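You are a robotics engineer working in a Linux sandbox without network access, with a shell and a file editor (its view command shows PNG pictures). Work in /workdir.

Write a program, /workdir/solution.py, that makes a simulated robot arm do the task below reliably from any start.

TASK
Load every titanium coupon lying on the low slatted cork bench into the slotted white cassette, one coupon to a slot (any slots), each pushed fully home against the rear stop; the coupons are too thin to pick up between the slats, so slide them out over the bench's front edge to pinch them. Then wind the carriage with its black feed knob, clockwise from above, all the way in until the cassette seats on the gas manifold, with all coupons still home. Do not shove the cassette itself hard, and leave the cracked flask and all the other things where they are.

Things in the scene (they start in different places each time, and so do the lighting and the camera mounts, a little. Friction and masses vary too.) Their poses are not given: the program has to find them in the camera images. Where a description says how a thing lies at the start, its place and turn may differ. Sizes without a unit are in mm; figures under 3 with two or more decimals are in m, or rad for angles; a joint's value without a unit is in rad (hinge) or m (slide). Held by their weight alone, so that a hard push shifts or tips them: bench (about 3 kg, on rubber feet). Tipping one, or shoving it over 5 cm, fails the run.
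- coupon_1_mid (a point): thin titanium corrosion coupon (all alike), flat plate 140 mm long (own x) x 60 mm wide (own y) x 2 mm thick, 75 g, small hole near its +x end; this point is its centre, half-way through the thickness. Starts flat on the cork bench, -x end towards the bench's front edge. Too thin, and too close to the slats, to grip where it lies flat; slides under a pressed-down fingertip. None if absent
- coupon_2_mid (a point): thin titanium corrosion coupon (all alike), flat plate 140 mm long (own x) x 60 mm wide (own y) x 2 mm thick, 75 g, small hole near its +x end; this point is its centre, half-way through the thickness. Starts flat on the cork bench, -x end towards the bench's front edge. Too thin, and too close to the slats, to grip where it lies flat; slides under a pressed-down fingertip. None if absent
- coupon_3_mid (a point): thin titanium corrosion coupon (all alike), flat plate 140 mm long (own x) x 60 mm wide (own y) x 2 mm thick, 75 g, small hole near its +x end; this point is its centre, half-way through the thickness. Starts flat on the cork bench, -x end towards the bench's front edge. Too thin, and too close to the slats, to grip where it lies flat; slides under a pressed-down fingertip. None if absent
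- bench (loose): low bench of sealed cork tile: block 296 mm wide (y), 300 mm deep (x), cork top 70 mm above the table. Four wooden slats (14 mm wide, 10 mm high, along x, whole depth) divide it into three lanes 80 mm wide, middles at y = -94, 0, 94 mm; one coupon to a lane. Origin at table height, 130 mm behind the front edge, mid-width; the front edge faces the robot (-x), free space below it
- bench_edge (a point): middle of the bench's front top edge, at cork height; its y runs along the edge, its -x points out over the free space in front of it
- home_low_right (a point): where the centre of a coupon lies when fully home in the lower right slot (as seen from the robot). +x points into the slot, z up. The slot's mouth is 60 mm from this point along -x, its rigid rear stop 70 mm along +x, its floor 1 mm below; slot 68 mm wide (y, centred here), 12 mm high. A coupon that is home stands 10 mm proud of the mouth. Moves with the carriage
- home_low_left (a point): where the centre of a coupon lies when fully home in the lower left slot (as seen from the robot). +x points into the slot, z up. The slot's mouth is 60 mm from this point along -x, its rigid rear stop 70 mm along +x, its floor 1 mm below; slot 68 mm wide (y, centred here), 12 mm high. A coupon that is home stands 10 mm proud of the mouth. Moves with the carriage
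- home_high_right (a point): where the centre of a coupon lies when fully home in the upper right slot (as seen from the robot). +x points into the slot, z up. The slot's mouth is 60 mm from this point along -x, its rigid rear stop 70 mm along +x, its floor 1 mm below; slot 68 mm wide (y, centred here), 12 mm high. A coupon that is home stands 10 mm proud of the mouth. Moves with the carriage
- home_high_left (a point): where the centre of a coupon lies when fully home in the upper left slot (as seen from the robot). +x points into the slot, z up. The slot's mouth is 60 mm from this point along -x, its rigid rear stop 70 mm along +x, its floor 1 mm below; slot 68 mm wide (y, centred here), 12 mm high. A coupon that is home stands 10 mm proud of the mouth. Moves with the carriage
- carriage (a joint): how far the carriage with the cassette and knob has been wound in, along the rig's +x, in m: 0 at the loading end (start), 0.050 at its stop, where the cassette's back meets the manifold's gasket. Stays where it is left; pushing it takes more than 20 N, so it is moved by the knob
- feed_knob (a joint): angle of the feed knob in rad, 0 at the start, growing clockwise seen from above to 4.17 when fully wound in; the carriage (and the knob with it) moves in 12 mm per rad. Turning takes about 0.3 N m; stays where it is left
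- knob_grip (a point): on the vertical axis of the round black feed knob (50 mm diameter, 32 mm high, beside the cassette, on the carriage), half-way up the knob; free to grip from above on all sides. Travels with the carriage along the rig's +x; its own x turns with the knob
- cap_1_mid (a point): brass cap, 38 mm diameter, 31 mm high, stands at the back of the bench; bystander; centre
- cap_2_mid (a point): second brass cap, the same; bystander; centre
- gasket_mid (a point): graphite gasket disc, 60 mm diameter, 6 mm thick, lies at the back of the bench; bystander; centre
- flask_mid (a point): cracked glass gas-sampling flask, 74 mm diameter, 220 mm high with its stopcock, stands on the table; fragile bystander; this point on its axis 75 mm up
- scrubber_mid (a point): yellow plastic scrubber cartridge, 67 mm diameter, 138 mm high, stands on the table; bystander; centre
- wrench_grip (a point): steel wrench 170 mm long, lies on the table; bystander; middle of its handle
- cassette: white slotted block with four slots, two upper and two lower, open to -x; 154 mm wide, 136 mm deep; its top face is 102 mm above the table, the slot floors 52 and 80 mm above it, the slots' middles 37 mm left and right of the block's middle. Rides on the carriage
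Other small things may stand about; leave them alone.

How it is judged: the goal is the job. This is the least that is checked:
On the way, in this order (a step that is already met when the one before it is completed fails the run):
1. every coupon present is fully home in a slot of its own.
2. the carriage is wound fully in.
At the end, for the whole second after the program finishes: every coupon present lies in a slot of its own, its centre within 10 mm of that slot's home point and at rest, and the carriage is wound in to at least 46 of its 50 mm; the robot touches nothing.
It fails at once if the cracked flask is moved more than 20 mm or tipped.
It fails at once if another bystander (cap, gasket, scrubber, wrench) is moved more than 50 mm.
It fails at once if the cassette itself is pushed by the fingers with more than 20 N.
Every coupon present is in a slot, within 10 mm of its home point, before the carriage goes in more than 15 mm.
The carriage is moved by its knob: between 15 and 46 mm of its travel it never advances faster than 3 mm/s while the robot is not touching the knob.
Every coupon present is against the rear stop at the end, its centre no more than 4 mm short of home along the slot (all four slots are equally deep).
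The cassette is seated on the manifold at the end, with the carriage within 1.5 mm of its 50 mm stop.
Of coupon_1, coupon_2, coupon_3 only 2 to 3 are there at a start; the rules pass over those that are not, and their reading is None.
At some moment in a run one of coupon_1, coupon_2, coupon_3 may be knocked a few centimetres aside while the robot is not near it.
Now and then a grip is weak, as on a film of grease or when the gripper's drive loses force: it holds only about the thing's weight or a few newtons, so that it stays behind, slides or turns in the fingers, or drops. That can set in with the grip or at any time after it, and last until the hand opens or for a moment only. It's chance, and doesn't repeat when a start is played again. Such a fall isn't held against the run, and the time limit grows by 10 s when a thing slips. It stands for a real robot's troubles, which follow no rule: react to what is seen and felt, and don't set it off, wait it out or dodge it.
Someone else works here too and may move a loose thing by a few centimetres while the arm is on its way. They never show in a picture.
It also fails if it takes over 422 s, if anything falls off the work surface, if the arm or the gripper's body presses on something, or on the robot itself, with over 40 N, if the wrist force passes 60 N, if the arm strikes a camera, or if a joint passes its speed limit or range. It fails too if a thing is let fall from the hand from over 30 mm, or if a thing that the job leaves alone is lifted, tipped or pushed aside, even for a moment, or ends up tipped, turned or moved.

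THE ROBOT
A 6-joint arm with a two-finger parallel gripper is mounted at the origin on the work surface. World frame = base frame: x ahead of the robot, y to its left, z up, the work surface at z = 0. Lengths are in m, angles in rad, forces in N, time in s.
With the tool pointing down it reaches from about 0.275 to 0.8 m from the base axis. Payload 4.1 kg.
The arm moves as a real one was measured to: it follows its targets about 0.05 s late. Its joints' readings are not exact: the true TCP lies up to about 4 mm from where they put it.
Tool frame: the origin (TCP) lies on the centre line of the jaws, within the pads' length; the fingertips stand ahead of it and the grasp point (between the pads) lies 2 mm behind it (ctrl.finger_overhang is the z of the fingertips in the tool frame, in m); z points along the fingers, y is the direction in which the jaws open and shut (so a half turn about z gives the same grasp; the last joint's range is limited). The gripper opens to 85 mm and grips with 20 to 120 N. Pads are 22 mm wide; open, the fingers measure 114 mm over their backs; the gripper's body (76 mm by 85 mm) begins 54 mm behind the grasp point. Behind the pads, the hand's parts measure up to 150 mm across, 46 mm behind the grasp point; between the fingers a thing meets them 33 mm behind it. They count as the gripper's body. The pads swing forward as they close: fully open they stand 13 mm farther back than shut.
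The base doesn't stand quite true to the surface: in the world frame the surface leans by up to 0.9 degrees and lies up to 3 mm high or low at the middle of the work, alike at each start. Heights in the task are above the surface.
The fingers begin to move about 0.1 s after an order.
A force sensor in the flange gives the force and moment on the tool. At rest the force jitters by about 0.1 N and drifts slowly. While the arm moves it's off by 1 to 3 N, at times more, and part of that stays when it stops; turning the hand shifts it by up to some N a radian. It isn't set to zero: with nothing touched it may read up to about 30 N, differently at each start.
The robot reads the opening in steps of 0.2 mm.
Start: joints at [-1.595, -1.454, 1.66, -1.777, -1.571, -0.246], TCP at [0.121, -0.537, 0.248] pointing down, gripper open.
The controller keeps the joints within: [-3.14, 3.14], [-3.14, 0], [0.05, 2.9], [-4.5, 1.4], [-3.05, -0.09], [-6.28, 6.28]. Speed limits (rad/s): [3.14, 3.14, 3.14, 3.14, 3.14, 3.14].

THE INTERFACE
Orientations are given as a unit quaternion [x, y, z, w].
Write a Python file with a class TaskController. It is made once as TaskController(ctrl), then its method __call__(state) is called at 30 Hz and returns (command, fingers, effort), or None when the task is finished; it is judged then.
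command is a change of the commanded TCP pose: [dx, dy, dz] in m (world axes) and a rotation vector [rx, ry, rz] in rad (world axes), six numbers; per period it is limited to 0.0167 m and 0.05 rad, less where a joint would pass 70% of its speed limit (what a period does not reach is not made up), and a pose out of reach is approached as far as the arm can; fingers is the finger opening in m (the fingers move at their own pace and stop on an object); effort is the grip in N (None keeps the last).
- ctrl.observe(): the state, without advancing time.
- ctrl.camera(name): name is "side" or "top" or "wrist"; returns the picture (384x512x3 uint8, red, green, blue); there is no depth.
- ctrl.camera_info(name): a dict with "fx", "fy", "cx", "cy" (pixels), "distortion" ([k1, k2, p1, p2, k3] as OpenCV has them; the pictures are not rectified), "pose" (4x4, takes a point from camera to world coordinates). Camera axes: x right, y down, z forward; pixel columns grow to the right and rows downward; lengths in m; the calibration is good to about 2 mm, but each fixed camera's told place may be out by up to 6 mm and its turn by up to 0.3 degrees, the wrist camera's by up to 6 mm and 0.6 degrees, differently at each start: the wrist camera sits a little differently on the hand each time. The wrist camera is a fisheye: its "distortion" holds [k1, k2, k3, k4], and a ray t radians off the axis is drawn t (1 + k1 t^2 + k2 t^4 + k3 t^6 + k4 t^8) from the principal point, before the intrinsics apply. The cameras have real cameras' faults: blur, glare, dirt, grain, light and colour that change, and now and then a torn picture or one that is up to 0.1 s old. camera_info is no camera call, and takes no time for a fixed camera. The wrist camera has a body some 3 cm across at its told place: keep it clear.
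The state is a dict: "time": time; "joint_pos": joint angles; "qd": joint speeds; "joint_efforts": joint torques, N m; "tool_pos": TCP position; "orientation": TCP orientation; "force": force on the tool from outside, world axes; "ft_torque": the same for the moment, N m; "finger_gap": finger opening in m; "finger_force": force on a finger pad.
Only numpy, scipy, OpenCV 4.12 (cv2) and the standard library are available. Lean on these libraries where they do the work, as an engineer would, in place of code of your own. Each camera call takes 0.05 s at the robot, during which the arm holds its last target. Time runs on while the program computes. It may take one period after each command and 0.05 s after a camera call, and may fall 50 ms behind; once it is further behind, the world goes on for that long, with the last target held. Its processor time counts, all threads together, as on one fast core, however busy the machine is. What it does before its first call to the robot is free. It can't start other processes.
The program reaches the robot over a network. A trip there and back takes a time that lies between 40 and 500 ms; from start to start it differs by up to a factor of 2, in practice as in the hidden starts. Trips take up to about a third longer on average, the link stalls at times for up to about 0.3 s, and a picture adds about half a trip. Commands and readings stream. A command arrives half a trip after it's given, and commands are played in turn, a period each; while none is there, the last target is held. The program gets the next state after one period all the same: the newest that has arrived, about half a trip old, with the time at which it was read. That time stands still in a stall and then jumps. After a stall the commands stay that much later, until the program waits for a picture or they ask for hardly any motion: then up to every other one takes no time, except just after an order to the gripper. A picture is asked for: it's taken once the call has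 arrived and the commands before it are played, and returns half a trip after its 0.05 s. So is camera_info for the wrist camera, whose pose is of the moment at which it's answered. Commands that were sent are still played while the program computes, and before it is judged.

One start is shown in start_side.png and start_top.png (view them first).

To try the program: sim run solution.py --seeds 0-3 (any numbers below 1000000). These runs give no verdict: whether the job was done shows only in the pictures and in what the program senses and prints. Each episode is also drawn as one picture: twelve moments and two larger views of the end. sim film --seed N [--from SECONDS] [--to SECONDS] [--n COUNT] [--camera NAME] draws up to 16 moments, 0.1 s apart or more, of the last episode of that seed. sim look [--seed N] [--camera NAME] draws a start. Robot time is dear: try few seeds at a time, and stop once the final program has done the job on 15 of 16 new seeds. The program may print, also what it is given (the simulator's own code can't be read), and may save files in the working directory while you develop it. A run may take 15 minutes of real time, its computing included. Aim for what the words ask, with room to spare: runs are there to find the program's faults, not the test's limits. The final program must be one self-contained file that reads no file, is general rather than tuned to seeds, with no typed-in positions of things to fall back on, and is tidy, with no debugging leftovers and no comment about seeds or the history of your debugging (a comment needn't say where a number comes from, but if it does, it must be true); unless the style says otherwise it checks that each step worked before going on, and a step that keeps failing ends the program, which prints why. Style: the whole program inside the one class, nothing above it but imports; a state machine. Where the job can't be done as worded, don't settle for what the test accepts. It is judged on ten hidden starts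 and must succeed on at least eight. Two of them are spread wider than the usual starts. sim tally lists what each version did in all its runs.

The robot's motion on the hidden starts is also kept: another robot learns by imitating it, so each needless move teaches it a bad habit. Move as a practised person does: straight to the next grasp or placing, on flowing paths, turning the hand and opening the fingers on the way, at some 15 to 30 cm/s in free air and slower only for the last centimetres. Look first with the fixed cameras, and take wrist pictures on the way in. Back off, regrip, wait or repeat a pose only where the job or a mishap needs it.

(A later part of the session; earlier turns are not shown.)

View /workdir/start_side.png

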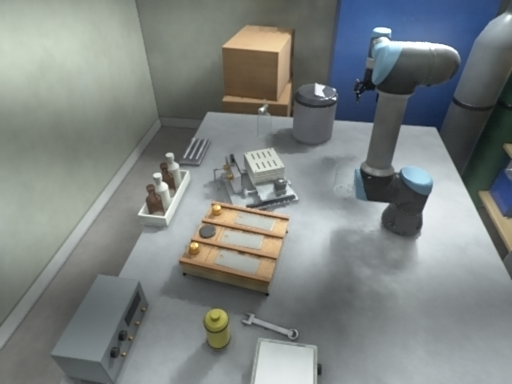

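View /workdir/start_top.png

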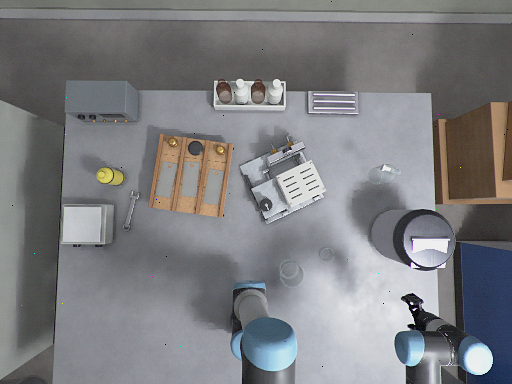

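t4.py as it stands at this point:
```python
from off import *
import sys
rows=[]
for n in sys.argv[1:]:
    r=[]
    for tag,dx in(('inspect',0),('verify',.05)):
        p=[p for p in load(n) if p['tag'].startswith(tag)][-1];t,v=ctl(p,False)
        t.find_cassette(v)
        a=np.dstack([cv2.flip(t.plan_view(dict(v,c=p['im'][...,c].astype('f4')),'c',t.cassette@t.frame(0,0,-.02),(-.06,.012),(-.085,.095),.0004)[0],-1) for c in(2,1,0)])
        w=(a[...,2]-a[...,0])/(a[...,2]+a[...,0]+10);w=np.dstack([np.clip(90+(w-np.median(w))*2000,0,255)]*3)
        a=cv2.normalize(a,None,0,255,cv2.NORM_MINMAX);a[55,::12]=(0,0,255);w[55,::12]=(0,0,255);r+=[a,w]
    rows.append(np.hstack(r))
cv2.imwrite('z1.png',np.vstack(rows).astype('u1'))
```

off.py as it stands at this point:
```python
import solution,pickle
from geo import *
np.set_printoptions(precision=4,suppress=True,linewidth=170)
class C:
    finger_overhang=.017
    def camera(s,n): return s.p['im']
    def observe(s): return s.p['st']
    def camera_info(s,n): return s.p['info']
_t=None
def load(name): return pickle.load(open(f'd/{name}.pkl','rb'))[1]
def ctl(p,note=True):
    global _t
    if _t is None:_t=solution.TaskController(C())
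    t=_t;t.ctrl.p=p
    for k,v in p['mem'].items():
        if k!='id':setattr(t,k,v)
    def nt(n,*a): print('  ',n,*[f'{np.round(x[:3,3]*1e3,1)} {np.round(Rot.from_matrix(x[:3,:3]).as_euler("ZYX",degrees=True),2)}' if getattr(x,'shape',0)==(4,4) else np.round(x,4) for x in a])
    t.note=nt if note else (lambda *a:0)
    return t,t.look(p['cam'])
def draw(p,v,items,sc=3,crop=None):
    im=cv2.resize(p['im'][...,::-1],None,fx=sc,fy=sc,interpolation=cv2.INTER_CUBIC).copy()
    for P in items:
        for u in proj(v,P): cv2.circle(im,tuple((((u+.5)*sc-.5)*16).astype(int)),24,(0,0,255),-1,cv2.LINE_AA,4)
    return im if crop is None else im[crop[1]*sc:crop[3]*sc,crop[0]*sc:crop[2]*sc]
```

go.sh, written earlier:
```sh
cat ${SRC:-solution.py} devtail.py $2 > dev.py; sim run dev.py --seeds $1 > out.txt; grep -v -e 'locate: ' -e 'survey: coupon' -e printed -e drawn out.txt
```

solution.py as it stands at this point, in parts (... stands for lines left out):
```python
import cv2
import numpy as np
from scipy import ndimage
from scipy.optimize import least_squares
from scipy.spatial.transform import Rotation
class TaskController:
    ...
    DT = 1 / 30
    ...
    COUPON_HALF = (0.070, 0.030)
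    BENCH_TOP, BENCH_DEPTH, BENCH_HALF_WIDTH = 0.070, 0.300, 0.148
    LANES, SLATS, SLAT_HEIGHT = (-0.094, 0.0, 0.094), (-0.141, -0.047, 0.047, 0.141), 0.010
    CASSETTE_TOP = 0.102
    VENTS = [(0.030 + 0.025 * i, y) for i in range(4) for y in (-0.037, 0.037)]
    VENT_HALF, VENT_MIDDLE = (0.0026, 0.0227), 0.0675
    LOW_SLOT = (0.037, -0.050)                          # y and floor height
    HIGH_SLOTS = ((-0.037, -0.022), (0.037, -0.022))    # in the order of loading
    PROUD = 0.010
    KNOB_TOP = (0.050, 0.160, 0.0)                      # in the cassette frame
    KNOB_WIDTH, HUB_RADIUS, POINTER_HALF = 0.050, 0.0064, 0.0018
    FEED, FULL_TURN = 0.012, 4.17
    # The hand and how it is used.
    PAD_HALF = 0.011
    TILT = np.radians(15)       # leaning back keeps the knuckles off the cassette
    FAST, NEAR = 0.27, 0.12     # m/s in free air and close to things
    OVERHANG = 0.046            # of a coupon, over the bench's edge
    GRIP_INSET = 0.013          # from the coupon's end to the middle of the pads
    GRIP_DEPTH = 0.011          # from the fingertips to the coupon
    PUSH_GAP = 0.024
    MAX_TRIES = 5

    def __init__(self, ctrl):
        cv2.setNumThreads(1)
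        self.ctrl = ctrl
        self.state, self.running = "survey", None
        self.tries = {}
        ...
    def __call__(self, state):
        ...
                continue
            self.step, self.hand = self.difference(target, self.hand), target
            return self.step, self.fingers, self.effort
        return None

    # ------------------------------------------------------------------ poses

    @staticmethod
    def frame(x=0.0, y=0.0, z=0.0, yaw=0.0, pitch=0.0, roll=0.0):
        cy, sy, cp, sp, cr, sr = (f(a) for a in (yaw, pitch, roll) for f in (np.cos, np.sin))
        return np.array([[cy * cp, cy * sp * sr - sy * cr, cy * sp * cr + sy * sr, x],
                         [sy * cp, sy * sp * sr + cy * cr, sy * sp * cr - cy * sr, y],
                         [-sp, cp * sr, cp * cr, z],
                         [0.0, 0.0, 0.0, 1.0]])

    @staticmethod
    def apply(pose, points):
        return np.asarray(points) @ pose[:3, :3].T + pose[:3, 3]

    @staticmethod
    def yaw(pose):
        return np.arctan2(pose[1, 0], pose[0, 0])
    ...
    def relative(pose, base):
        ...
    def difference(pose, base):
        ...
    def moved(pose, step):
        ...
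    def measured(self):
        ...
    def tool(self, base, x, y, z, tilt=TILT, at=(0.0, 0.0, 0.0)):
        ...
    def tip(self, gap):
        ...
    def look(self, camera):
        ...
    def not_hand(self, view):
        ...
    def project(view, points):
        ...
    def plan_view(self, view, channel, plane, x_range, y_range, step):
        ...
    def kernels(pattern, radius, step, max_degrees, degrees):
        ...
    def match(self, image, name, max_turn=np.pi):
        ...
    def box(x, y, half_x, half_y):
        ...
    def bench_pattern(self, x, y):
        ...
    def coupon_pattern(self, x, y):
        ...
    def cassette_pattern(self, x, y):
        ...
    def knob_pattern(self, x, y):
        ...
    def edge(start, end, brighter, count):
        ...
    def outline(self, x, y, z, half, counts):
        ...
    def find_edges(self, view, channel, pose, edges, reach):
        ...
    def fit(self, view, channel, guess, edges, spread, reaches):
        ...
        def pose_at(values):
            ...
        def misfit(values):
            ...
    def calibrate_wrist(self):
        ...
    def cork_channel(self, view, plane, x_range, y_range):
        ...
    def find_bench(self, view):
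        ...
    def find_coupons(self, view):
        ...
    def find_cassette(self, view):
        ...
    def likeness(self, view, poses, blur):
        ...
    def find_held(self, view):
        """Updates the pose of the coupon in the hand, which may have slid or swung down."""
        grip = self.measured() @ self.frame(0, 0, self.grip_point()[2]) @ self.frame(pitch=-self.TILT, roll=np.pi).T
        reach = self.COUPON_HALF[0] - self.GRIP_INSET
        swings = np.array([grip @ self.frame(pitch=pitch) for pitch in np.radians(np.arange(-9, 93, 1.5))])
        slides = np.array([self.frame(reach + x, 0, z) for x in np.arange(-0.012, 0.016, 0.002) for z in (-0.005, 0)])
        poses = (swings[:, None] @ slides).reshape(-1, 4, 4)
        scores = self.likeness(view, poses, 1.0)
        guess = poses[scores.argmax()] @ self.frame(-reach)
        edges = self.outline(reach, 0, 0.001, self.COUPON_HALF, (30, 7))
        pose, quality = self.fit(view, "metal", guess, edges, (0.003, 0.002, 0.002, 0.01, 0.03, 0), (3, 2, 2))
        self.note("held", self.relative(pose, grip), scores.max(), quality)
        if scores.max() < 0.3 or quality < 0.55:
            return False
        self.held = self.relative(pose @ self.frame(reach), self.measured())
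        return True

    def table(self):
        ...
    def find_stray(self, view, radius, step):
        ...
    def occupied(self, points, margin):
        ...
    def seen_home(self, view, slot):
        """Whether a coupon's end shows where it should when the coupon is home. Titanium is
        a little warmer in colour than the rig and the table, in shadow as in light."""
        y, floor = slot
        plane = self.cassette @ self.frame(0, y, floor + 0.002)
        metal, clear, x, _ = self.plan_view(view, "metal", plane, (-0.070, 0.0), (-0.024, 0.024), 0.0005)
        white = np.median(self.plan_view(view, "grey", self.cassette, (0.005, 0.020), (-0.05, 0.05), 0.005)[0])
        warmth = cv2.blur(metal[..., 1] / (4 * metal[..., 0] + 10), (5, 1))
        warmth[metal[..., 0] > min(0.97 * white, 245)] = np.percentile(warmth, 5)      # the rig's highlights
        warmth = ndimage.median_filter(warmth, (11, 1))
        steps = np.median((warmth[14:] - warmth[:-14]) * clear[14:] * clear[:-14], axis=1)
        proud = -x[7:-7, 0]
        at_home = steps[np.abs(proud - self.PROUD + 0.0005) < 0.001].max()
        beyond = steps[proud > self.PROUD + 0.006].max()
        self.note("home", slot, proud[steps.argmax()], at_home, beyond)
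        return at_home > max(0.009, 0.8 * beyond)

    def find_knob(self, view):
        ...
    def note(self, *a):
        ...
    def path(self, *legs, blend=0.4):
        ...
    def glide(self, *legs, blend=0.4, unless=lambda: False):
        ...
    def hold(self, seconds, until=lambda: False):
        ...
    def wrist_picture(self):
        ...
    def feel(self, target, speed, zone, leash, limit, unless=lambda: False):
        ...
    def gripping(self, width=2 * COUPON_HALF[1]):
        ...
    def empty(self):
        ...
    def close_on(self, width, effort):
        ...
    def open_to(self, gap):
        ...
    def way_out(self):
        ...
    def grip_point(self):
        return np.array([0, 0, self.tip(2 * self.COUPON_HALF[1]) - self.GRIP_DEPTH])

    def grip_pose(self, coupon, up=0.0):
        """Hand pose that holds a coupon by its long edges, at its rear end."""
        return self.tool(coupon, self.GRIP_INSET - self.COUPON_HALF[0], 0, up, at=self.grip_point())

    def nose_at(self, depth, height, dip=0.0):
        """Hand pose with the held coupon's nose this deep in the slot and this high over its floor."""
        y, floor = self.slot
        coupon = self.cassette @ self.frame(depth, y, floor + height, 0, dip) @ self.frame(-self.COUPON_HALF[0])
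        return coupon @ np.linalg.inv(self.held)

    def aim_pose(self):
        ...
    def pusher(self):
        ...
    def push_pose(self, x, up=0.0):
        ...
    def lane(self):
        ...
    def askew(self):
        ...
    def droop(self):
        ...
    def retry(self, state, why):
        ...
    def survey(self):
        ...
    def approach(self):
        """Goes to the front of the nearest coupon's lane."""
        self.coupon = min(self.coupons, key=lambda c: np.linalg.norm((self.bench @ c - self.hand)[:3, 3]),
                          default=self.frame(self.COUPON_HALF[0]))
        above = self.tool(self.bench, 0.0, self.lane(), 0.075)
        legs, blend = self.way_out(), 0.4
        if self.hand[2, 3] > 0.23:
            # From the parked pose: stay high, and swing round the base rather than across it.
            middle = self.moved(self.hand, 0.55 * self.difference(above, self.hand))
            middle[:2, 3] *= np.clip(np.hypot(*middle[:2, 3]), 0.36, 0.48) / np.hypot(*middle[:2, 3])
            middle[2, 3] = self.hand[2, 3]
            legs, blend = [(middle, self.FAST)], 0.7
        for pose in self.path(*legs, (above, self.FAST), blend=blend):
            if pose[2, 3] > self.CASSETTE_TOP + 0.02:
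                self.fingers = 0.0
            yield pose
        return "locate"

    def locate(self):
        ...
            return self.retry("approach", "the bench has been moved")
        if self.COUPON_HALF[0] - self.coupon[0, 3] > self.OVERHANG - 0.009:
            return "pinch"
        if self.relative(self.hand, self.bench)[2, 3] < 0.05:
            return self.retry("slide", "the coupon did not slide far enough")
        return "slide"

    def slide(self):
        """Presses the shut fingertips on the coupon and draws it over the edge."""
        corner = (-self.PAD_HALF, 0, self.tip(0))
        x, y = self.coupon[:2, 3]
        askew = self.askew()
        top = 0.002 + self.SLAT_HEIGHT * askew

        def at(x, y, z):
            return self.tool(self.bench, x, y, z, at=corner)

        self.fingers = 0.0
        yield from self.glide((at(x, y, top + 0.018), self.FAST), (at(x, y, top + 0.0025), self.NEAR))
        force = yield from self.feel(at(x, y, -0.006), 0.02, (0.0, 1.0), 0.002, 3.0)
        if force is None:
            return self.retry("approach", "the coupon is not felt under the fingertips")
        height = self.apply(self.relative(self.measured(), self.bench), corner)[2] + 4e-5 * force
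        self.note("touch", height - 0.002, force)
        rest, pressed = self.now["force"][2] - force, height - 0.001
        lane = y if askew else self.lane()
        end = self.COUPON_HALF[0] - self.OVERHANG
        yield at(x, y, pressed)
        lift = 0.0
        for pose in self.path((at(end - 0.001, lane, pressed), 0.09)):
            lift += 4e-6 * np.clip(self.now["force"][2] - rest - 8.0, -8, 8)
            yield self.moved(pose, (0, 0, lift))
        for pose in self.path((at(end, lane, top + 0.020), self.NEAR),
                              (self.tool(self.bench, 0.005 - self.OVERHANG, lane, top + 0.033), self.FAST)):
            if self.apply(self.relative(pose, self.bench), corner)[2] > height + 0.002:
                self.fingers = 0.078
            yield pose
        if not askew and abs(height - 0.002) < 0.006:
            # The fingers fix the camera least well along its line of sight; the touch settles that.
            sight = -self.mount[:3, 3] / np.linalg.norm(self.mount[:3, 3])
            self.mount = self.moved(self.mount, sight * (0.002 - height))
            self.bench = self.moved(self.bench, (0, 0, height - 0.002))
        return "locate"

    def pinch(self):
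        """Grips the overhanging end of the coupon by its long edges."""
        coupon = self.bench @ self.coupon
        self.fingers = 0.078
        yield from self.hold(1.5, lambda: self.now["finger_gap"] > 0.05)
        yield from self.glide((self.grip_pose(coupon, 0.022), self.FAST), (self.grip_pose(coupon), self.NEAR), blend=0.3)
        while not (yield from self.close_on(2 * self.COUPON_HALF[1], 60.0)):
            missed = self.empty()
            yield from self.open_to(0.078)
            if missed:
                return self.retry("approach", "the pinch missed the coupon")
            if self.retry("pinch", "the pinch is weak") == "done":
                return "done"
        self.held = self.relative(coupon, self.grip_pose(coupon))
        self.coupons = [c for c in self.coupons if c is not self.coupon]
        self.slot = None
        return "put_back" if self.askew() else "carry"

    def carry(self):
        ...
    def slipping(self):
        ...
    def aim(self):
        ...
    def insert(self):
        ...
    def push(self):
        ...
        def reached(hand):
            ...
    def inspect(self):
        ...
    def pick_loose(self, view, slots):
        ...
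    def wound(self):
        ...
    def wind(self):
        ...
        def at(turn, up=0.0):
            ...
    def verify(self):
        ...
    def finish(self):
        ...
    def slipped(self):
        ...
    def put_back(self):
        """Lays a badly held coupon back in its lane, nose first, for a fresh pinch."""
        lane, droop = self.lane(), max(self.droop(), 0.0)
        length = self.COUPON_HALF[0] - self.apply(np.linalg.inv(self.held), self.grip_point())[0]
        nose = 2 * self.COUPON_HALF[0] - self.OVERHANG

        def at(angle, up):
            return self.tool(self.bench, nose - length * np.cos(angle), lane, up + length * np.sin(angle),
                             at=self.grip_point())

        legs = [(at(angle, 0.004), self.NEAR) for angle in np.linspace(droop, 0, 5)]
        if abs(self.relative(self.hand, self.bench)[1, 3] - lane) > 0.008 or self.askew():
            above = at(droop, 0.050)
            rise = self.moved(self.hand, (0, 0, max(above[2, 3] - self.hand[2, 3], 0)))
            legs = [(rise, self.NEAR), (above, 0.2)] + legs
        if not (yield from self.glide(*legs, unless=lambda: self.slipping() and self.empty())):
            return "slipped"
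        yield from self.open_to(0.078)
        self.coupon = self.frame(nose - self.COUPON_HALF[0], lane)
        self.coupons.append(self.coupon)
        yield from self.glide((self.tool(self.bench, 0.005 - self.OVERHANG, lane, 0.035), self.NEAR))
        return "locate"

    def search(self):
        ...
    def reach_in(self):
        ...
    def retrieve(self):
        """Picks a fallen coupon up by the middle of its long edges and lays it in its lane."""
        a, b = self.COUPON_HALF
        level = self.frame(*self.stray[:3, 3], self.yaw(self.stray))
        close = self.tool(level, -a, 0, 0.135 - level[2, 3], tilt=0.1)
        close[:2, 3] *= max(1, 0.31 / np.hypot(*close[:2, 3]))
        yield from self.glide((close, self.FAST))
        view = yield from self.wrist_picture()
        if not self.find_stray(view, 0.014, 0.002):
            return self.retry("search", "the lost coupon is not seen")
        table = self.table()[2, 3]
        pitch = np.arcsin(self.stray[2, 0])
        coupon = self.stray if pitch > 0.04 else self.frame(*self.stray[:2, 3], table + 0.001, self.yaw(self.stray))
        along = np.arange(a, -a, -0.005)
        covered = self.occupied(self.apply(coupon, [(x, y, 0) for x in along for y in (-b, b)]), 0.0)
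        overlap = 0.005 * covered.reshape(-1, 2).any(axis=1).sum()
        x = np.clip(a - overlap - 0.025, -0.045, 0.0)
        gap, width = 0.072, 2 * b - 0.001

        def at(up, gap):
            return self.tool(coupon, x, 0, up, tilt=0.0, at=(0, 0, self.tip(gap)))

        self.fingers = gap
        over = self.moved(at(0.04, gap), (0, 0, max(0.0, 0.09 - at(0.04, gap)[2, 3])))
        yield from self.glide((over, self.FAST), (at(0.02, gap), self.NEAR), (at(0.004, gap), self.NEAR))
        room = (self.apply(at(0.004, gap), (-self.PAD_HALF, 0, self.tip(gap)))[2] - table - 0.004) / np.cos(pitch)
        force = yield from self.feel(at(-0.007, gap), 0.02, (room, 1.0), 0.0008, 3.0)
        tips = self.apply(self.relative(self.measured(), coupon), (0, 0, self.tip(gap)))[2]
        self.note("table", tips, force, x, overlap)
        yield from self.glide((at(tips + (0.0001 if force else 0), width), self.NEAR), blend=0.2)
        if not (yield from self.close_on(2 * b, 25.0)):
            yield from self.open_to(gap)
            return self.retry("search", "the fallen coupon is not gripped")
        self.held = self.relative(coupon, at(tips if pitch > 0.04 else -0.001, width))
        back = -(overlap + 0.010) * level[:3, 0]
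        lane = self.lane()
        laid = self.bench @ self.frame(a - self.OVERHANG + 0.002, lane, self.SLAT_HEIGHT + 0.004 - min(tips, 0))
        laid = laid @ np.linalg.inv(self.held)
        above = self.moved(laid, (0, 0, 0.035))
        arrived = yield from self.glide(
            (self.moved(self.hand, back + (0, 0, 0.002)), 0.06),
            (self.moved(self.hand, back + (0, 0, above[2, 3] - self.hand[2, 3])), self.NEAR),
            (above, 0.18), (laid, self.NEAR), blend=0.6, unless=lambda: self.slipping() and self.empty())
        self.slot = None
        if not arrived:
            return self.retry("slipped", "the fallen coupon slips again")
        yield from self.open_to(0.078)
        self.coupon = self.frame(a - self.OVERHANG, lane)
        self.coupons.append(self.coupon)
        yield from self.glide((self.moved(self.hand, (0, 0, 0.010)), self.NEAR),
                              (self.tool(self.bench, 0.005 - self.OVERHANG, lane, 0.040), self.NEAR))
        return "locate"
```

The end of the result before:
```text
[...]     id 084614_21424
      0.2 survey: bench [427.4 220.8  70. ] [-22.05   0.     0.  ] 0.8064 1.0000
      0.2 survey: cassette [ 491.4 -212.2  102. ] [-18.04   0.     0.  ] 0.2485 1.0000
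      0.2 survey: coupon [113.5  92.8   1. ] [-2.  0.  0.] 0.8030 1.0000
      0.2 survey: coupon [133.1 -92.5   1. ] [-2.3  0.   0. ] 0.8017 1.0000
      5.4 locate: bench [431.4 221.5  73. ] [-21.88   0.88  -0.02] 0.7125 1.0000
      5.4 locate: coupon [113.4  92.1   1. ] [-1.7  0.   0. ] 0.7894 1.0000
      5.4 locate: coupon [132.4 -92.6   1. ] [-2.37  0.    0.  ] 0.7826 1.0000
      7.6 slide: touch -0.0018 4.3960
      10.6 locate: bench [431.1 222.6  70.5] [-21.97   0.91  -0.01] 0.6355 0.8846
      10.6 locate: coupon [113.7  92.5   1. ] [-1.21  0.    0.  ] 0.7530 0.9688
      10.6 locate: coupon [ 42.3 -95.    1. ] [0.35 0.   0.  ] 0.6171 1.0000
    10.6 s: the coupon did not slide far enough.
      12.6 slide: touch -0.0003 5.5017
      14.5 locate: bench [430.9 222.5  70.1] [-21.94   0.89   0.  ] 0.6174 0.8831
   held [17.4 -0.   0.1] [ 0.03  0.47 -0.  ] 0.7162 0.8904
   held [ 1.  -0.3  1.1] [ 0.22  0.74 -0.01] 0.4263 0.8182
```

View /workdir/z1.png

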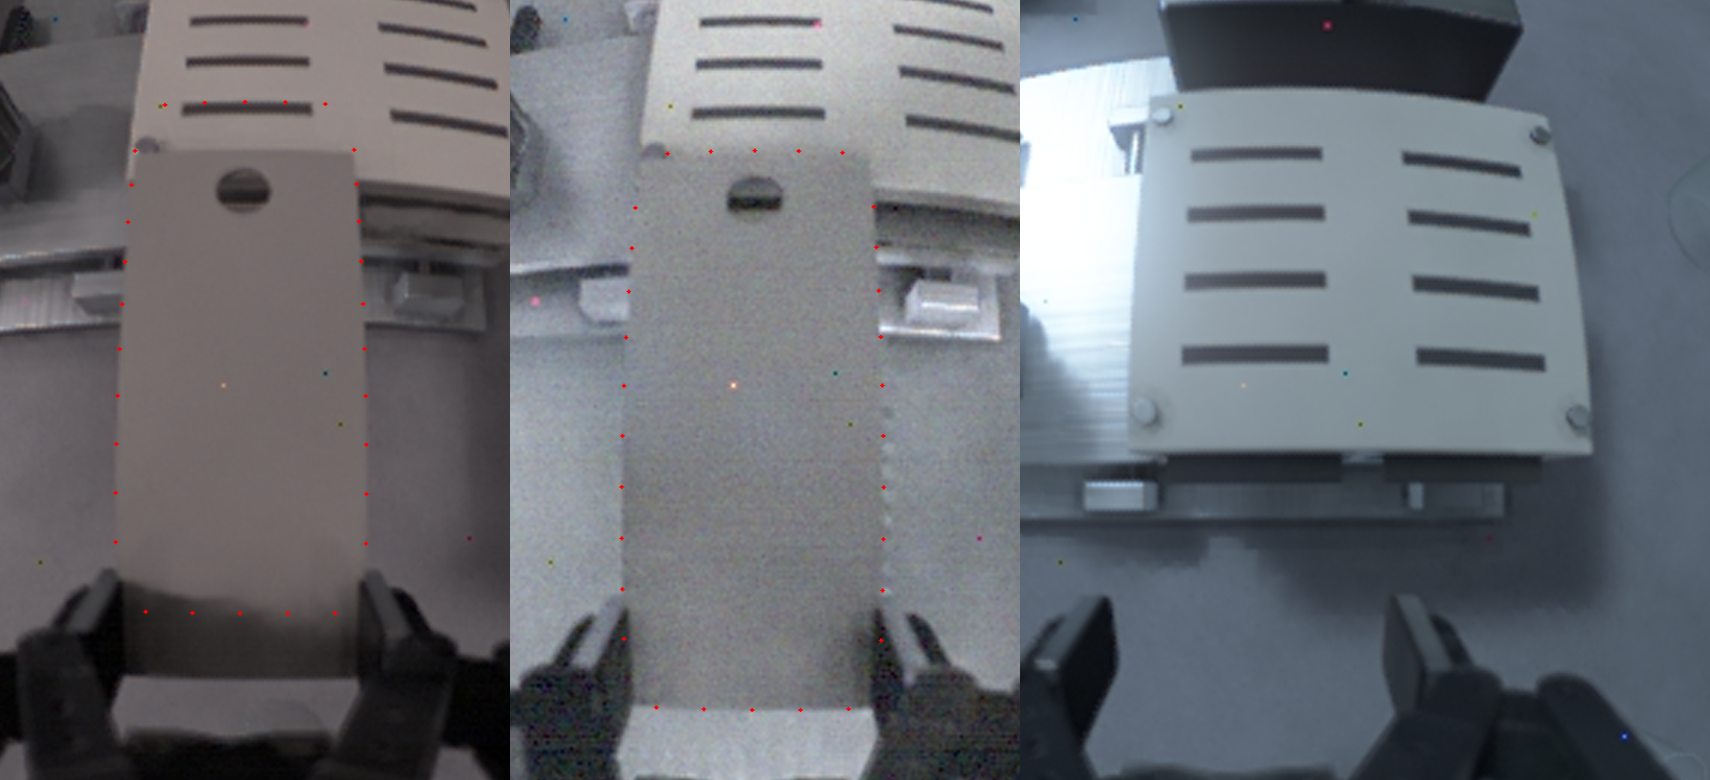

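```bash
cd /workdir; python3 - <<'E'
s=open('solution.py').read()
def R(a,b):
    global s
    assert s.count(a)==1,(s.count(a),a)
    s=s.replace(a,b)
def S(a,b,new):
    global s
    i=s.index(a);j=s.index(b,i);s=s[:i]+new+s[j:]
R('''        scores = self.likeness(view, poses, 1.0)
        guess = poses[scores.argmax()] @ self.frame(-reach)''','''        change = np.linalg.norm(poses[:, :3, 3] - (self.measured() @ self.held)[:3, 3], axis=1)
        scores = self.likeness(view, poses, 1.0)
        guess = poses[(scores * (1 - np.minimum(15 * change, 0.2))).argmax()] @ self.frame(-reach)''')
R("if scores.max() < 0.3 or quality < 0.55:","if scores.max() < 0.25 or quality < 0.62:")
R('''        self.note("home", slot, proud[steps.argmax()], at_home, beyond)
        return at_home > max(0.009, 0.8 * beyond)''','''        grey = np.log(metal[..., 0] + 10)
        outlined = np.median(np.abs(grey[14:] - grey[:-14])[np.abs(proud - self.PROUD) < 0.001]) > 0.15
        self.note("home", slot, proud[steps.argmax()], at_home, beyond, outlined)
        return (at_home > 0.009 or outlined) and beyond < max(0.016, 1.25 * at_home)''')
R('''    @staticmethod
    def relative(''','''    def level(self, pose):
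        return self.frame(*pose[:3, 3], self.yaw(pose))

    @staticmethod
    def relative(''')
S("    def slide(self)","    def pinch(self)",'''    def slide(self):
        """Presses the shut fingertips on the coupon and draws it over the edge."""
        corner = (-self.PAD_HALF, 0, self.tip(0))
        x, y = self.coupon[:2, 3]
        askew = self.askew()
        base = self.level(self.bench @ self.frame(x, y, 0.002)) @ self.frame(-x, -y)
        top = self.SLAT_HEIGHT * askew

        def at(x, y, z):
            return self.tool(base, x, y, z, at=corner)

        self.fingers = 0.0
        yield from self.glide((at(x, y, top + 0.018), self.FAST), (at(x, y, top + 0.0025), self.NEAR))
        force = yield from self.feel(at(x, y, -0.008), 0.02, (0.0, 1.0), 0.0018, 3.0)
        if force is None:
            return self.retry("approach", "the coupon is not felt under the fingertips")
        height = self.apply(self.relative(self.measured(), base), corner)[2] + self.SPRING * force
        self.note("touch", height, force)
        rest, pressed = self.now["force"][2] - force, height - 0.0013
        lane = y if askew else self.lane()
        end = self.COUPON_HALF[0] - self.OVERHANG
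        yield at(x, y, pressed)
        lift = 0.0
        for tick, pose in enumerate(self.path((at(end - 0.001, lane, pressed), 0.09))):
            if tick > 12:
                lift += 6e-6 * np.clip(self.now["force"][2] - rest - 8.0, -8, 8)
            yield self.moved(pose, (0, 0, lift))
        for pose in self.path((at(end, lane, top + 0.020), self.NEAR), (self.pinch_view(lane), self.FAST)):
            if self.apply(self.relative(pose, base), corner)[2] > height + 0.002:
                self.fingers = self.PINCH_GAP
            yield pose
        if not askew and abs(height) < 0.006:
            # The fingers fix the camera least well along its line of sight; the touch settles that.
            sight = -self.mount[:3, 3] / np.linalg.norm(self.mount[:3, 3])
            self.mount = self.moved(self.mount, -height * sight)
            self.bench = self.moved(self.bench, (0, 0, height))
        return "locate"

''')
R("    PUSH_GAP = 0.024\n","    PINCH_GAP, PUSH_GAP = 0.078, 0.024\n    SPRING = 4e-5               # m by which a reading sinks per N on the fingertips\n")
s=s.replace("self.fingers = 0.078","self.fingers = self.PINCH_GAP").replace("open_to(0.078)","open_to(self.PINCH_GAP)")
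R("self.tool(self.bench, 0.005 - self.OVERHANG, lane, 0.035)","self.pinch_view(lane)")
R("self.tool(self.bench, 0.005 - self.OVERHANG, lane, 0.040)","self.pinch_view(lane)")
R('''    def nose_at(''','''    def pinch_view(self, lane):
        """Hand pose just above the end of a coupon that overhangs this lane."""
        return self.tool(self.level(self.bench), 0.005 - self.OVERHANG, lane, 0.038)

    def nose_at(''')
R("above = self.tool(self.bench, 0.0, self.lane(), 0.075)","above = self.tool(self.level(self.bench), 0.0, self.lane(), 0.075)")
R("        coupon = self.bench @ self.coupon\n","        coupon = self.level(self.bench @ self.coupon)\n")
R("        level = self.frame(*self.stray[:3, 3], self.yaw(self.stray))\n","        level = self.level(self.stray)\n")
open('solution.py','w').write(s)
E
cat > x_weak.py <<'E'

_B2=TaskController
class TaskController(_B2):
    prev=None; t0=0; k=0; on=None
    def __call__(s,st):
        r=super().__call__(st)
        if r is None: return r
        if s.state!=s.prev: s.prev=s.state; s.t0=0
        s.t0+=1
        if s.on is None and s.k<len(EV) and len(s.loaded)>=EV[s.k][0] and s.state==EV[s.k][1] and s.t0>=EV[s.k][2]:
            s.on=[EV[s.k][3],EV[s.k][4]]; print('  ** loosen',EV[s.k],round(st['time'],1)); s.k+=1
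        if s.on:
            s.on[1]-=1
            if s.fingers>s.on[0] or s.on[1]<0: s.on=None
            else: return r[0],s.on[0],r[2]
        return r
E
(cat x_weak.py; echo "EV=[(0,'carry',45,0.0612,12),(1,'insert',5,0.0612,12),(2,'carry',22,0.0612,12)]") > x1.py; sh go.sh 14,18 x1.py | grep -v -e 'aim: cas' -e survey
```

```text
seed 14: ran (139.92 s, 4.56 s of it while the program computed)
  peaks (forces smoothed over 0.04 s; joint_speed as a share of its limit): {'wrist_N': 21.04, 'joint_speed': 0.41}; upsets: ['coupon_3 knocked at 52.5 s']
    id 084928_22798
      9.4 slide: touch -0.0030 4.6997
      ** loosen (0, 'carry', 45, 0.0612, 12) 15.1
    15.9 s: the coupon slips in the fingers.
      18.0 search: stray [ 398.6 -100.3    1.9] [-4.36 -2.39  0.  ] 0.8047 0.9861 0.7951
      18.0 search: stray [ 398.6 -100.3    1.8] [-4.35 -2.76  0.18] 0.7260 0.9861 0.7951
      18.0 search: stray [ 398.6 -100.3    1.8] [-4.35 -2.77  0.18] 0.7167 0.9861 0.7951
      18.0 search: stray [ 398.6 -100.3    1.8] [-4.38 -2.75 -0.46] 0.7155 0.9861 0.7959
      18.0 search: stray [ 398.6 -100.3    1.8] [-4.35 -2.72  0.18] 0.6438 0.9861 0.7946
      18.0 search: stray [ 398.7 -100.3    1.9] [-4.37 -2.37  0.  ] 0.6378 0.9861 0.7951
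      19.8 retrieve: stray [ 396.7 -100.4    2.4] [-4.28 -7.91  0.01] 0.8241 1.0000 0.7899
      19.8 retrieve: stray [ 396.8 -100.4    2.4] [-4.28 -7.87  0.  ] 0.8008 1.0000 0.7897
      19.8 retrieve: stray [ 406.4 -101.1    4.9] [-4.32 -5.52  0.04] 0.7502 0.8472 0.5729
      19.8 retrieve: stray [ 406.4 -101.1    4.9] [-4.32 -5.32  0.02] 0.6744 0.8472 0.5718
      19.8 retrieve: stray [ 413.  -101.6    5.6] [-4.38 -5.1   0.05] 0.6037 0.8056 0.4869
      19.8 retrieve: stray [ 413.  -101.6    5.7] [-4.38 -5.12 -0.44] 0.5910 0.8056 0.4862
      25.3 retrieve: table -0.0028 4.3102 0.0000 0.0050
      35.5 aim: held [ 1.1 -0.1 -0.5] [-0.06  1.   -0.  ] 0.7472 0.9848
      39.3 insert: inserted 0.0948 None [0.9926 0.0117 0.2586]
      42.4 push: stop -0.0093 4.2179
      47.4 slide: touch 0.0005 6.6735
      54.4 aim: held [ 0.3 -0.   0. ] [0.08 0.8  0.  ] 0.7127 0.9848
      ** loosen (1, 'insert', 5, 0.0612, 12) 54.6
      55.5 insert: inserted -0.0056 None [-0.5754 -0.2717  1.1113]
    55.5 s: the coupon slips in the fingers.
      57.9 search: stray [ 399.1 -177.6    2.9] [-5.5  -3.43 -0.  ] 0.8188 0.9444 0.7703
      57.9 search: stray [ 399.  -177.6    2.8] [-5.5  -4.15  0.51] 0.6875 0.9444 0.7672
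      57.9 search: stray [ 399.  -177.6    2.9] [-5.51 -3.91 -0.16] 0.6719 0.9444 0.7686
      57.9 search: stray [ 398.9 -177.6    3.3] [-5.49 -4.74  0.21] 0.6581 0.9167 0.7415
      57.9 search: stray [ 399.  -177.6    2.9] [-5.5  -3.93 -0.16] 0.6509 0.9444 0.7686
      57.9 search: stray [ 398.8 -177.6    3.2] [-5.5  -5.39  0.9 ] 0.6278 0.9167 0.7400
      59.8 retrieve: stray [ 398.8 -177.6    5.4] [-5.61 -5.22  0.03] 0.8339 0.8889 0.6946
      59.8 retrieve: stray [ 398.8 -177.6    5.3] [-5.62 -5.38  0.08] 0.7924 0.8889 0.6970
      59.8 retrieve: stray [ 398.8 -177.6    5.4] [-5.61 -5.25  0.03] 0.7756 0.8889 0.6962
      59.8 retrieve: stray [ 398.8 -177.5    5.4] [-5.61 -5.39 -0.4 ] 0.7351 0.8889 0.6970
      59.8 retrieve: stray [ 412.5 -178.9    6.9] [-5.57 -5.66  0.03] 0.6478 0.7778 0.4597
      59.8 retrieve: stray [ 412.5 -178.9    6.8] [-5.57 -5.73  0.07] 0.5996 0.7778 0.4599
      65.0 retrieve: table -0.0063 None 0.0000 0.0150
      76.3 aim: held [ 0.6 -0.2  0.3] [ 0.14  0.88 -0.  ] 0.6920 0.9848
      80.2 insert: inserted 0.0946 None [-1.3567 -0.8706  0.1726]
      83.3 push: stop -0.0093 6.3796
      88.7 slide: touch 0.0001 5.6019
    93.3 s: the coupon slips in the fingers.
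      ** loosen (2, 'carry', 22, 0.0612, 12) 98.5
    99.1 s: the coupon slips in the fingers.
      101.4 search: stray [433.6 186.8  -2.3] [20.9   2.22  0.  ] 0.7729 0.9444 0.8258
      101.4 search: stray [433.5 186.8  -2.3] [20.91  2.2   0.  ] 0.5075 0.9444 0.8258
      101.4 search: stray [456.2 196.1   1.4] [21.69 -2.71  0.09] 0.4478 0.7083 0.3883
      101.4 search: stray [433.6 186.8  -2.3] [20.9   2.26 -0.  ] 0.4212 0.9444 0.8251
      101.4 search: stray [460.  197.4   0.1] [21.41  1.01  1.18] 0.4071 0.7917 0.4637
      101.4 search: stray [460.  197.4  -0.5] [21.39  1.03  0.  ] 0.3977 0.8194 0.4815
      103.2 retrieve: stray [433.1 186.8  -0.9] [21.15  2.23 -0.  ] 0.8513 0.9861 0.8227
      103.2 retrieve: stray [434.3 187.2   3.5] [21.02 -1.15  0.  ] 0.6109 0.8333 0.6118
      103.2 retrieve: stray [433.1 186.8  -0.9] [21.14  2.2   0.  ] 0.5694 0.9861 0.8232
      103.2 retrieve: stray [ 540.9 -121.4   84.6] [-2.36 -1.48  0.49] 0.3531 0.6528 0.2750
      103.2 retrieve: stray [433.2 186.8  -0.9] [21.15  2.56 -0.  ] 0.3286 0.9861 0.8214
      103.2 retrieve: stray [433.  186.8  -0.9] [21.16  2.13  0.  ] 0.3249 0.9861 0.8232
      107.0 retrieve: table 0.0000 7.1952 0.0000 0.0000
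      116.4 aim: held [ 0.9 -0.1  0.3] [-0.04  0.78 -0.  ] 0.7021 0.9242
      120.3 insert: inserted 0.0944 None [ 0.4123 -1.1138  0.1996]
      123.8 push: stop -0.0096 3.8968
      125.1 inspect: cassette [ 486.2 -148.8   99.4] [-4.41 -0.06  0.5 ] 0.2507 1.0000
      125.1 inspect: home (0.037, -0.022) 0.0285 -0.0053 0.0130 False
      125.1 inspect: home (0.037, -0.05) 0.0320 -0.0064 0.0133 False
    125.1 s: a coupon does not look home.
      128.3 push: stop -0.0101 5.4052
      129.8 inspect: cassette [ 486.2 -148.9   98.9] [-4.39 -0.32  0.47] 0.2648 1.0000
      129.8 inspect: home (0.037, -0.05) 0.0100 0.0470 0.0071 True
      129.8 inspect: home (-0.037, -0.022) 0.0110 0.0486 0.0046 True
      129.8 inspect: home (0.037, -0.022) 0.0095 0.0484 0.0061 True
      136.6 wind: wound 4.3089 [ 0.5571 -0.4811  0.    ] [ 0.8166 -2.7274  2.6749] 0.8135
      138.1 verify: knob [50.1 -1.5  0. ] [123.22   0.     0.  ] 0.4396 0.8611 4.1325
      138.1 verify: cassette [ 536.1 -153.3   98.7] [-4.56 -0.11  0.08] 0.1699 1.0000
      138.1 verify: home (0.037, -0.022) 0.0100 0.0444 0.0077 True
      138.1 verify: home (-0.037, -0.022) 0.0075 0.0107 0.0055 True
    Done: 3 coupons home, carriage in by 49.6 mm.
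seed 18: ran (121.67 s, 3.48 s of it while the program computed)
  peaks (forces smoothed over 0.04 s; joint_speed as a share of its limit): {'wrist_N': 18.67, 'joint_speed': 0.41}; upsets: ['coupon_2 knocked at 12.0 s']
    id 084928_25262
      9.3 slide: touch -0.0035 5.5076
      ** loosen (0, 'carry', 45, 0.0612, 12) 15.0
    16.0 s: the coupon slips in the fingers.
      18.2 search: stray [ 494.3 -166.9    3.6] [-29.23  -5.13   0.2 ] 0.8260 0.9722 0.8094
      18.2 search: stray [ 494.3 -166.9    3.6] [-29.21  -5.14   0.  ] 0.7189 0.9861 0.8212
      18.2 search: stray [ 494.3 -166.9    3.7] [-29.22  -5.17   0.49] 0.6955 0.9722 0.8093
      18.2 search: stray [ 508.  -174.2    8.2] [-28.48 -11.47   0.33] 0.6856 0.7222 0.5012
      18.2 search: stray [ 511.9 -176.7    6.5] [-29.04  -7.64  -0.19] 0.6628 0.7361 0.4310
      18.2 search: stray [ 507.9 -174.1    8.4] [-28.47 -11.75   0.57] 0.6545 0.7222 0.5018
      20.1 retrieve: stray [ 493.8 -167.1    3.2] [-29.17  -5.     0.02] 0.8743 1.0000 0.8690
      20.1 retrieve: stray [ 493.8 -167.1    3.3] [-29.17  -5.17   0.04] 0.8402 1.0000 0.8693
      20.1 retrieve: stray [ 493.9 -167.2    3.2] [-29.16  -4.82   0.  ] 0.8265 0.9861 0.8565
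      20.1 retrieve: stray [ 493.8 -167.1    3.3] [-29.17  -5.12  -0.46] 0.7921 0.9861 0.8578
      20.1 retrieve: stray [ 493.7 -167.1    3.2] [-29.18  -5.27   1.69] 0.7267 0.9861 0.8581
      20.1 retrieve: stray [ 493.7 -167.1    3.3] [-29.17  -5.29   0.04] 0.7127 1.0000 0.8700
      25.7 retrieve: table -0.0044 3.9273 0.0000 0.0250
      35.8 aim: held [ 1.8 -0.  -0.9] [-0.07  1.02  0.01] 0.7371 1.0000
      40.0 insert: inserted 0.0955 None [ 0.5028 -0.938   0.2105]
      43.1 push: stop -0.0096 4.0928
      48.0 slide: touch 0.0010 3.2993
      55.3 aim: held [0.5 0.  1. ] [-0.1   0.84 -0.  ] 0.7737 0.9848
      ** loosen (1, 'insert', 5, 0.0612, 12) 55.5
      56.0 insert: inserted -0.0090 None [ 0.4339  0.0906 -0.5857]
    56.0 s: the coupon slips in the fingers.
      58.4 search: stray [ 457.5 -228.4    7.7] [-24.57  -6.75  -0.12] 0.8853 0.9722 0.8477
      58.4 search: stray [ 457.6 -228.4    7.7] [-24.56  -6.64   0.  ] 0.8565 0.9722 0.8465
      58.4 search: stray [ 457.9 -228.5    0.8] [-24.54   3.6   -0.  ] 0.8151 0.9306 0.8323
      58.4 search: stray [ 457.5 -228.4    7.7] [-24.58  -6.96  -0.28] 0.7958 0.9722 0.8478
      58.4 search: stray [ 457.5 -228.4    7.7] [-24.57  -6.85   0.61] 0.7951 0.9722 0.8464
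      58.4 search: stray [ 457.5 -228.4    7.7] [-24.57  -6.9   -0.5 ] 0.7204 0.9722 0.8476
      60.1 retrieve: stray [ 457.8 -228.4    5. ] [-24.75  -4.77  -0.  ] 0.9044 0.9583 0.8387
      60.1 retrieve: stray [ 457.7 -228.3    5. ] [-24.75  -5.    -0.21] 0.8958 0.9583 0.8386
      60.1 retrieve: stray [ 457.8 -228.4    5. ] [-24.74  -4.86   0.04] 0.8625 0.9583 0.8387
      60.1 retrieve: stray [ 457.7 -228.3    5. ] [-24.75  -5.    -0.38] 0.8176 0.9583 0.8387
      60.1 retrieve: stray [ 470.6 -234.3    6.1] [-24.69  -4.86  -0.09] 0.7258 0.7639 0.4435
      60.1 retrieve: stray [ 446.5 -223.1    3.7] [-24.87  -5.05  -0.  ] 0.6374 0.7222 0.4234
      64.9 retrieve: table -0.0063 None 0.0000 0.0150
      76.4 aim: held [0.5 0.  0.9] [-0.08  0.73 -0.  ] 0.7760 1.0000
      80.3 insert: inserted 0.0940 None [0.0181 0.078  0.7955]
      83.4 push: stop -0.0101 4.9365
      88.9 slide: touch -0.0003 4.0572
      ** loosen (2, 'carry', 22, 0.0612, 12) 93.5
    94.0 s: the coupon slips in the fingers.
    96.8 s: the coupon has left its lane.
      103.1 aim: held [0.5 0.1 0.8] [ 0.03  0.98 -0.  ] 0.7601 0.9697
      107.1 insert: inserted 0.0939 None [ 0.5475 -0.0239  0.4889]
      110.3 push: stop -0.0100 3.9554
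      111.6 inspect: cassette [ 550.  -230.    98.7] [-24.02   0.17   0.27] 0.2793 1.0000
      111.6 inspect: home (0.037, -0.022) 0.0100 0.0200 0.0106 True
      111.6 inspect: home (0.037, -0.05) 0.0095 0.0206 0.0155 True
      111.6 inspect: home (-0.037, -0.022) 0.0110 0.0184 0.0030 True
      118.4 wind: wound 4.2839 [-0.3193 -0.1463  0.    ] [-0.6152 -1.3406  3.8858] 0.9344
      119.9 verify: knob [49.8 -1.2  0. ] [122.08   0.     0.  ] 0.4378 0.9444 4.1524
      119.9 verify: cassette [ 595.4 -250.5   98. ] [-24.07   0.18   0.36] 0.1764 1.0000
      119.9 verify: home (0.037, -0.022) 0.0115 0.0342 0.0043 False
      119.9 verify: home (-0.037, -0.022) 0.0100 0.0223 0.0030 False
      119.9 verify: home (0.037, -0.05) 0.0095 0.0318 0.0021 False
    Done: 3 coupons home, carriage in by 49.8 mm.
2 run
```

```bash
cd /workdir; python3 - <<'E'
s=open('solution.py').read()
def R(a,b):
    global s
    assert s.count(a)==1,(s.count(a),a)
    s=s.replace(a,b)
R("        return (at_home > 0.009 or outlined) and beyond < max(0.016, 1.25 * at_home)","        if at_home > 0.009:\n            return beyond < 1.25 * at_home\n        return outlined and at_home > 0.003 and beyond < 0.012")
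R('''        pitch = np.arcsin(self.stray[2, 0])
        coupon = self.stray if pitch > 0.04 else self.frame(*self.stray[:2, 3], table + 0.001, self.yaw(self.stray))
        along = np.arange(a, -a, -0.005)
        covered = self.occupied(self.apply(coupon, [(x, y, 0) for x in along for y in (-b, b)]), 0.0)
        overlap = 0.005 * covered.reshape(-1, 2).any(axis=1).sum()
''','''        coupon, pitch = self.stray, np.arcsin(self.stray[2, 0])
        covered = self.occupied(self.apply(coupon, [(x, y, 0) for x in np.arange(a, -a, -0.005) for y in (-b, b)]), 0.0)
        overlap = 0.005 * covered.reshape(-1, 2).any(axis=1).sum()
        if pitch < 0.15:
            # A slight slope is poorly seen, and needs something under the nose.
            pitch = min(pitch, 0.08) if overlap and pitch > 0.04 else 0.0
            coupon = self.frame(*coupon[:2, 3], table + 0.001 + a * pitch, self.yaw(coupon), -pitch)
''')
R("at(tips if pitch > 0.04 else -0.001, width)","at(tips if pitch else -0.001, width)")
open('solution.py','w').write(s)
E
python3 t4.py 084928_22798 >/dev/null; python3 - <<'E'
from off import *
P=load('084928_22798');p=[p for p in P if p['tag'].startswith('insp')][0];t,v=ctl(p,False)
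cv2.imwrite('z2.png',np.hstack([draw(p,v,[],3,(170,120,400,290)),cv2.resize((128+3*v['metal'][120:290,170:400,1]).clip(0,255).astype('u1'),None,fx=3,fy=3)[...,None].repeat(3,2)]))
E
cat > x_move.py <<'E'

_B3=TaskController
class TaskController(_B3):
    def survey(s):
        r=yield from super().survey()
        s.bench=s.bench@s.frame(*MV)
        return r
E
(cat x_weak.py x_move.py; echo "MV=(0.03,-0.03,0,0.1);EV=[(0,'carry',50,0.0600,7),(1,'insert',70,0.0612,25),(2,'insert',84,0.0612,25),(3,'wind',105,0.0505,200)]") > x1.py; (cat x_weak.py x_move.py; echo "MV=(-0.035,0.02,0,-0.1);EV=[(0,'carry',14,0.0612,12),(0,'carry',45,0.0598,100),(1,'carry',17,0.0612,12),(2,'wind',150,0.0505,200)]") > x2.py;  sh go.sh 25 x1.py | grep -v -e 'aim: cas' -e survey -e ': stray';  sh go.sh 27 x2.py | grep -v -e 'aim: cas' -e survey -e ': stray'
```

View /workdir/z2.png

```text
seed 25: ran (101.03 s, 5.65 s of it while the program computed)
  peaks (forces smoothed over 0.04 s; joint_speed as a share of its limit): {'wrist_N': 42.19, 'joint_speed': 0.7}
    id 085316_15450
      7.6 slide: touch -0.0032 3.4588
      ** loosen (0, 'carry', 50, 0.06, 7) 13.5
    14.4 s: the coupon slips in the fingers.
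      21.5 retrieve: table 0.0001 5.4703 0.0000 0.0000
      31.8 aim: held [ 0.9 -0.3 -0.5] [ 0.07  0.67 -0.  ] 0.8359 0.9545
      35.4 insert: inserted 0.0946 None [0.5552 0.7941 1.0173]
      38.8 push: stop -0.0099 4.3024
      42.5 slide: touch 0.0016 3.8407
      47.9 aim: held [-0.4 -0.5  1.9] [ 0.13  0.92 -0.  ] 0.8412 1.0000
      ** loosen (1, 'insert', 70, 0.0612, 25) 50.2
      51.2 insert: inserted 0.0931 None [0.0935 0.725  1.7149]
      53.1 push: stop -0.0350 15.6400
    53.1 s: the coupon is not felt against the rear stop.
      57.9 push: stop -0.0236 10.4107
    57.9 s: the coupon is not felt against the rear stop.
      62.4 push: stop -0.0211 11.2330
    62.4 s: the coupon is not felt against the rear stop.
      69.2 retrieve: table -0.0057 None -0.0100 0.0550
    75.3 s: the coupon did not slide far enough.
      79.0 slide: touch 0.0006 3.7331
    81.1 s: the coupon did not slide far enough.
      85.1 slide: touch -0.0000 3.0442
    87.3 s: the coupon did not slide far enough.
      91.3 slide: touch 0.0000 3.1042
    93.4 s: the coupon did not slide far enough.
      97.4 slide: touch 0.0000 3.5243
    Giving up: the coupon did not slide far enough.
1 run
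seed 27: ran (144.43 s, 5.3 s of it while the program computed)
  peaks (forces smoothed over 0.04 s; joint_speed as a share of its limit): {'wrist_N': 24.97, 'joint_speed': 0.49}
    id 085542_12914
      8.6 slide: touch -0.0022 4.4563
      ** loosen (0, 'carry', 14, 0.0612, 12) 12.8
    13.3 s: the coupon slips in the fingers.
    15.8 s: the coupon is not on the bench.
      23.1 retrieve: table -0.0010 3.5586 0.0000 0.0000
    24.6 s: the fallen coupon slips again.
      32.2 retrieve: table -0.0011 4.4392 0.0000 0.0000
      ** loosen (0, 'carry', 45, 0.0598, 100) 40.0
    40.6 s: the coupon slips in the fingers.
      41.2 slipped: held [ 0.6  1.7 -8.5] [ 0.48 -3.98 -0.04] 0.4725 0.5152
      49.0 retrieve: table -0.0031 6.8667 0.0000 0.0000
    57.6 s: the coupon slips in the fingers.
      64.5 aim: held [ 0.7 -0.1 -0.8] [ 0.47  0.79 -0.  ] 0.8373 1.0000
      68.0 insert: inserted 0.0944 None [-0.9109 -0.9316 -0.2134]
      70.8 push: stop -0.0098 5.0810
      76.2 slide: touch -0.0007 3.7084
      ** loosen (1, 'carry', 17, 0.0612, 12) 81.0
    81.6 s: the coupon slips in the fingers.
      88.6 retrieve: table 0.0009 3.3060 0.0000 0.0000
      98.4 aim: held [ 0.7 -0.1 -0.5] [ 0.26  0.46 -0.  ] 0.8368 0.9242
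      101.8 insert: inserted 0.0945 None [-0.0047  0.5767 -0.1173]
      105.0 push: stop -0.0090 4.2937
      111.0 slide: touch -0.0009 3.4561
      118.8 aim: held [ 1.3 -0.  -1.5] [0.12 0.45 0.  ] 0.8409 0.9091
      122.2 insert: inserted 0.0950 None [-0.0874  0.5778  0.66  ]
      125.4 push: stop -0.0088 3.6334
      126.6 inspect: cassette [ 494.  -284.2   97.2] [17.7  -0.14 -0.3 ] 0.2539 1.0000
      126.6 inspect: home (0.037, -0.022) 0.0110 0.0293 0.0043 True
      126.6 inspect: home (0.037, -0.05) 0.0095 0.0287 0.0045 False
      126.6 inspect: home (-0.037, -0.022) 0.0095 0.0344 0.0134 True
      ** loosen (2, 'wind', 150, 0.0505, 200) 131.6
      132.0 wind: wound 3.8400 [1.2213 0.1173 0.    ] [ 4.0403 -2.8328 -0.3044] -0.3226
      133.4 verify: knob [43.5 -0.6  0. ] [166.83   0.     0.  ] 0.5284 1.0000 3.3714
    133.4 s: the knob is short of its stop.
      136.5 wind: wound 0.8775 [-0.1296 -0.0442  0.    ] [-1.35    2.7781  8.5199] 1.0534
      137.9 verify: knob [52.8 -1.7  0. ] [121.64   0.     0.  ] 0.4777 1.0000 4.1602
      137.9 verify: cassette [ 457.1 -268.5   99.4] [17.81  1.22 -0.39] 0.0578 0.4227
      142.9 inspect: cassette [ 541.9 -269.5   97.6] [17.79 -0.25 -0.15] 0.2542 1.0000
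      142.9 inspect: home (0.037, -0.022) 0.0115 0.0249 0.0100 True
      142.9 inspect: home (0.037, -0.05) 0.0110 0.0258 0.0036 True
      142.9 inspect: home (-0.037, -0.022) 0.0090 0.0326 0.0006 True
    Done: 3 coupons home, carriage in by 49.9 mm.
1 run
```

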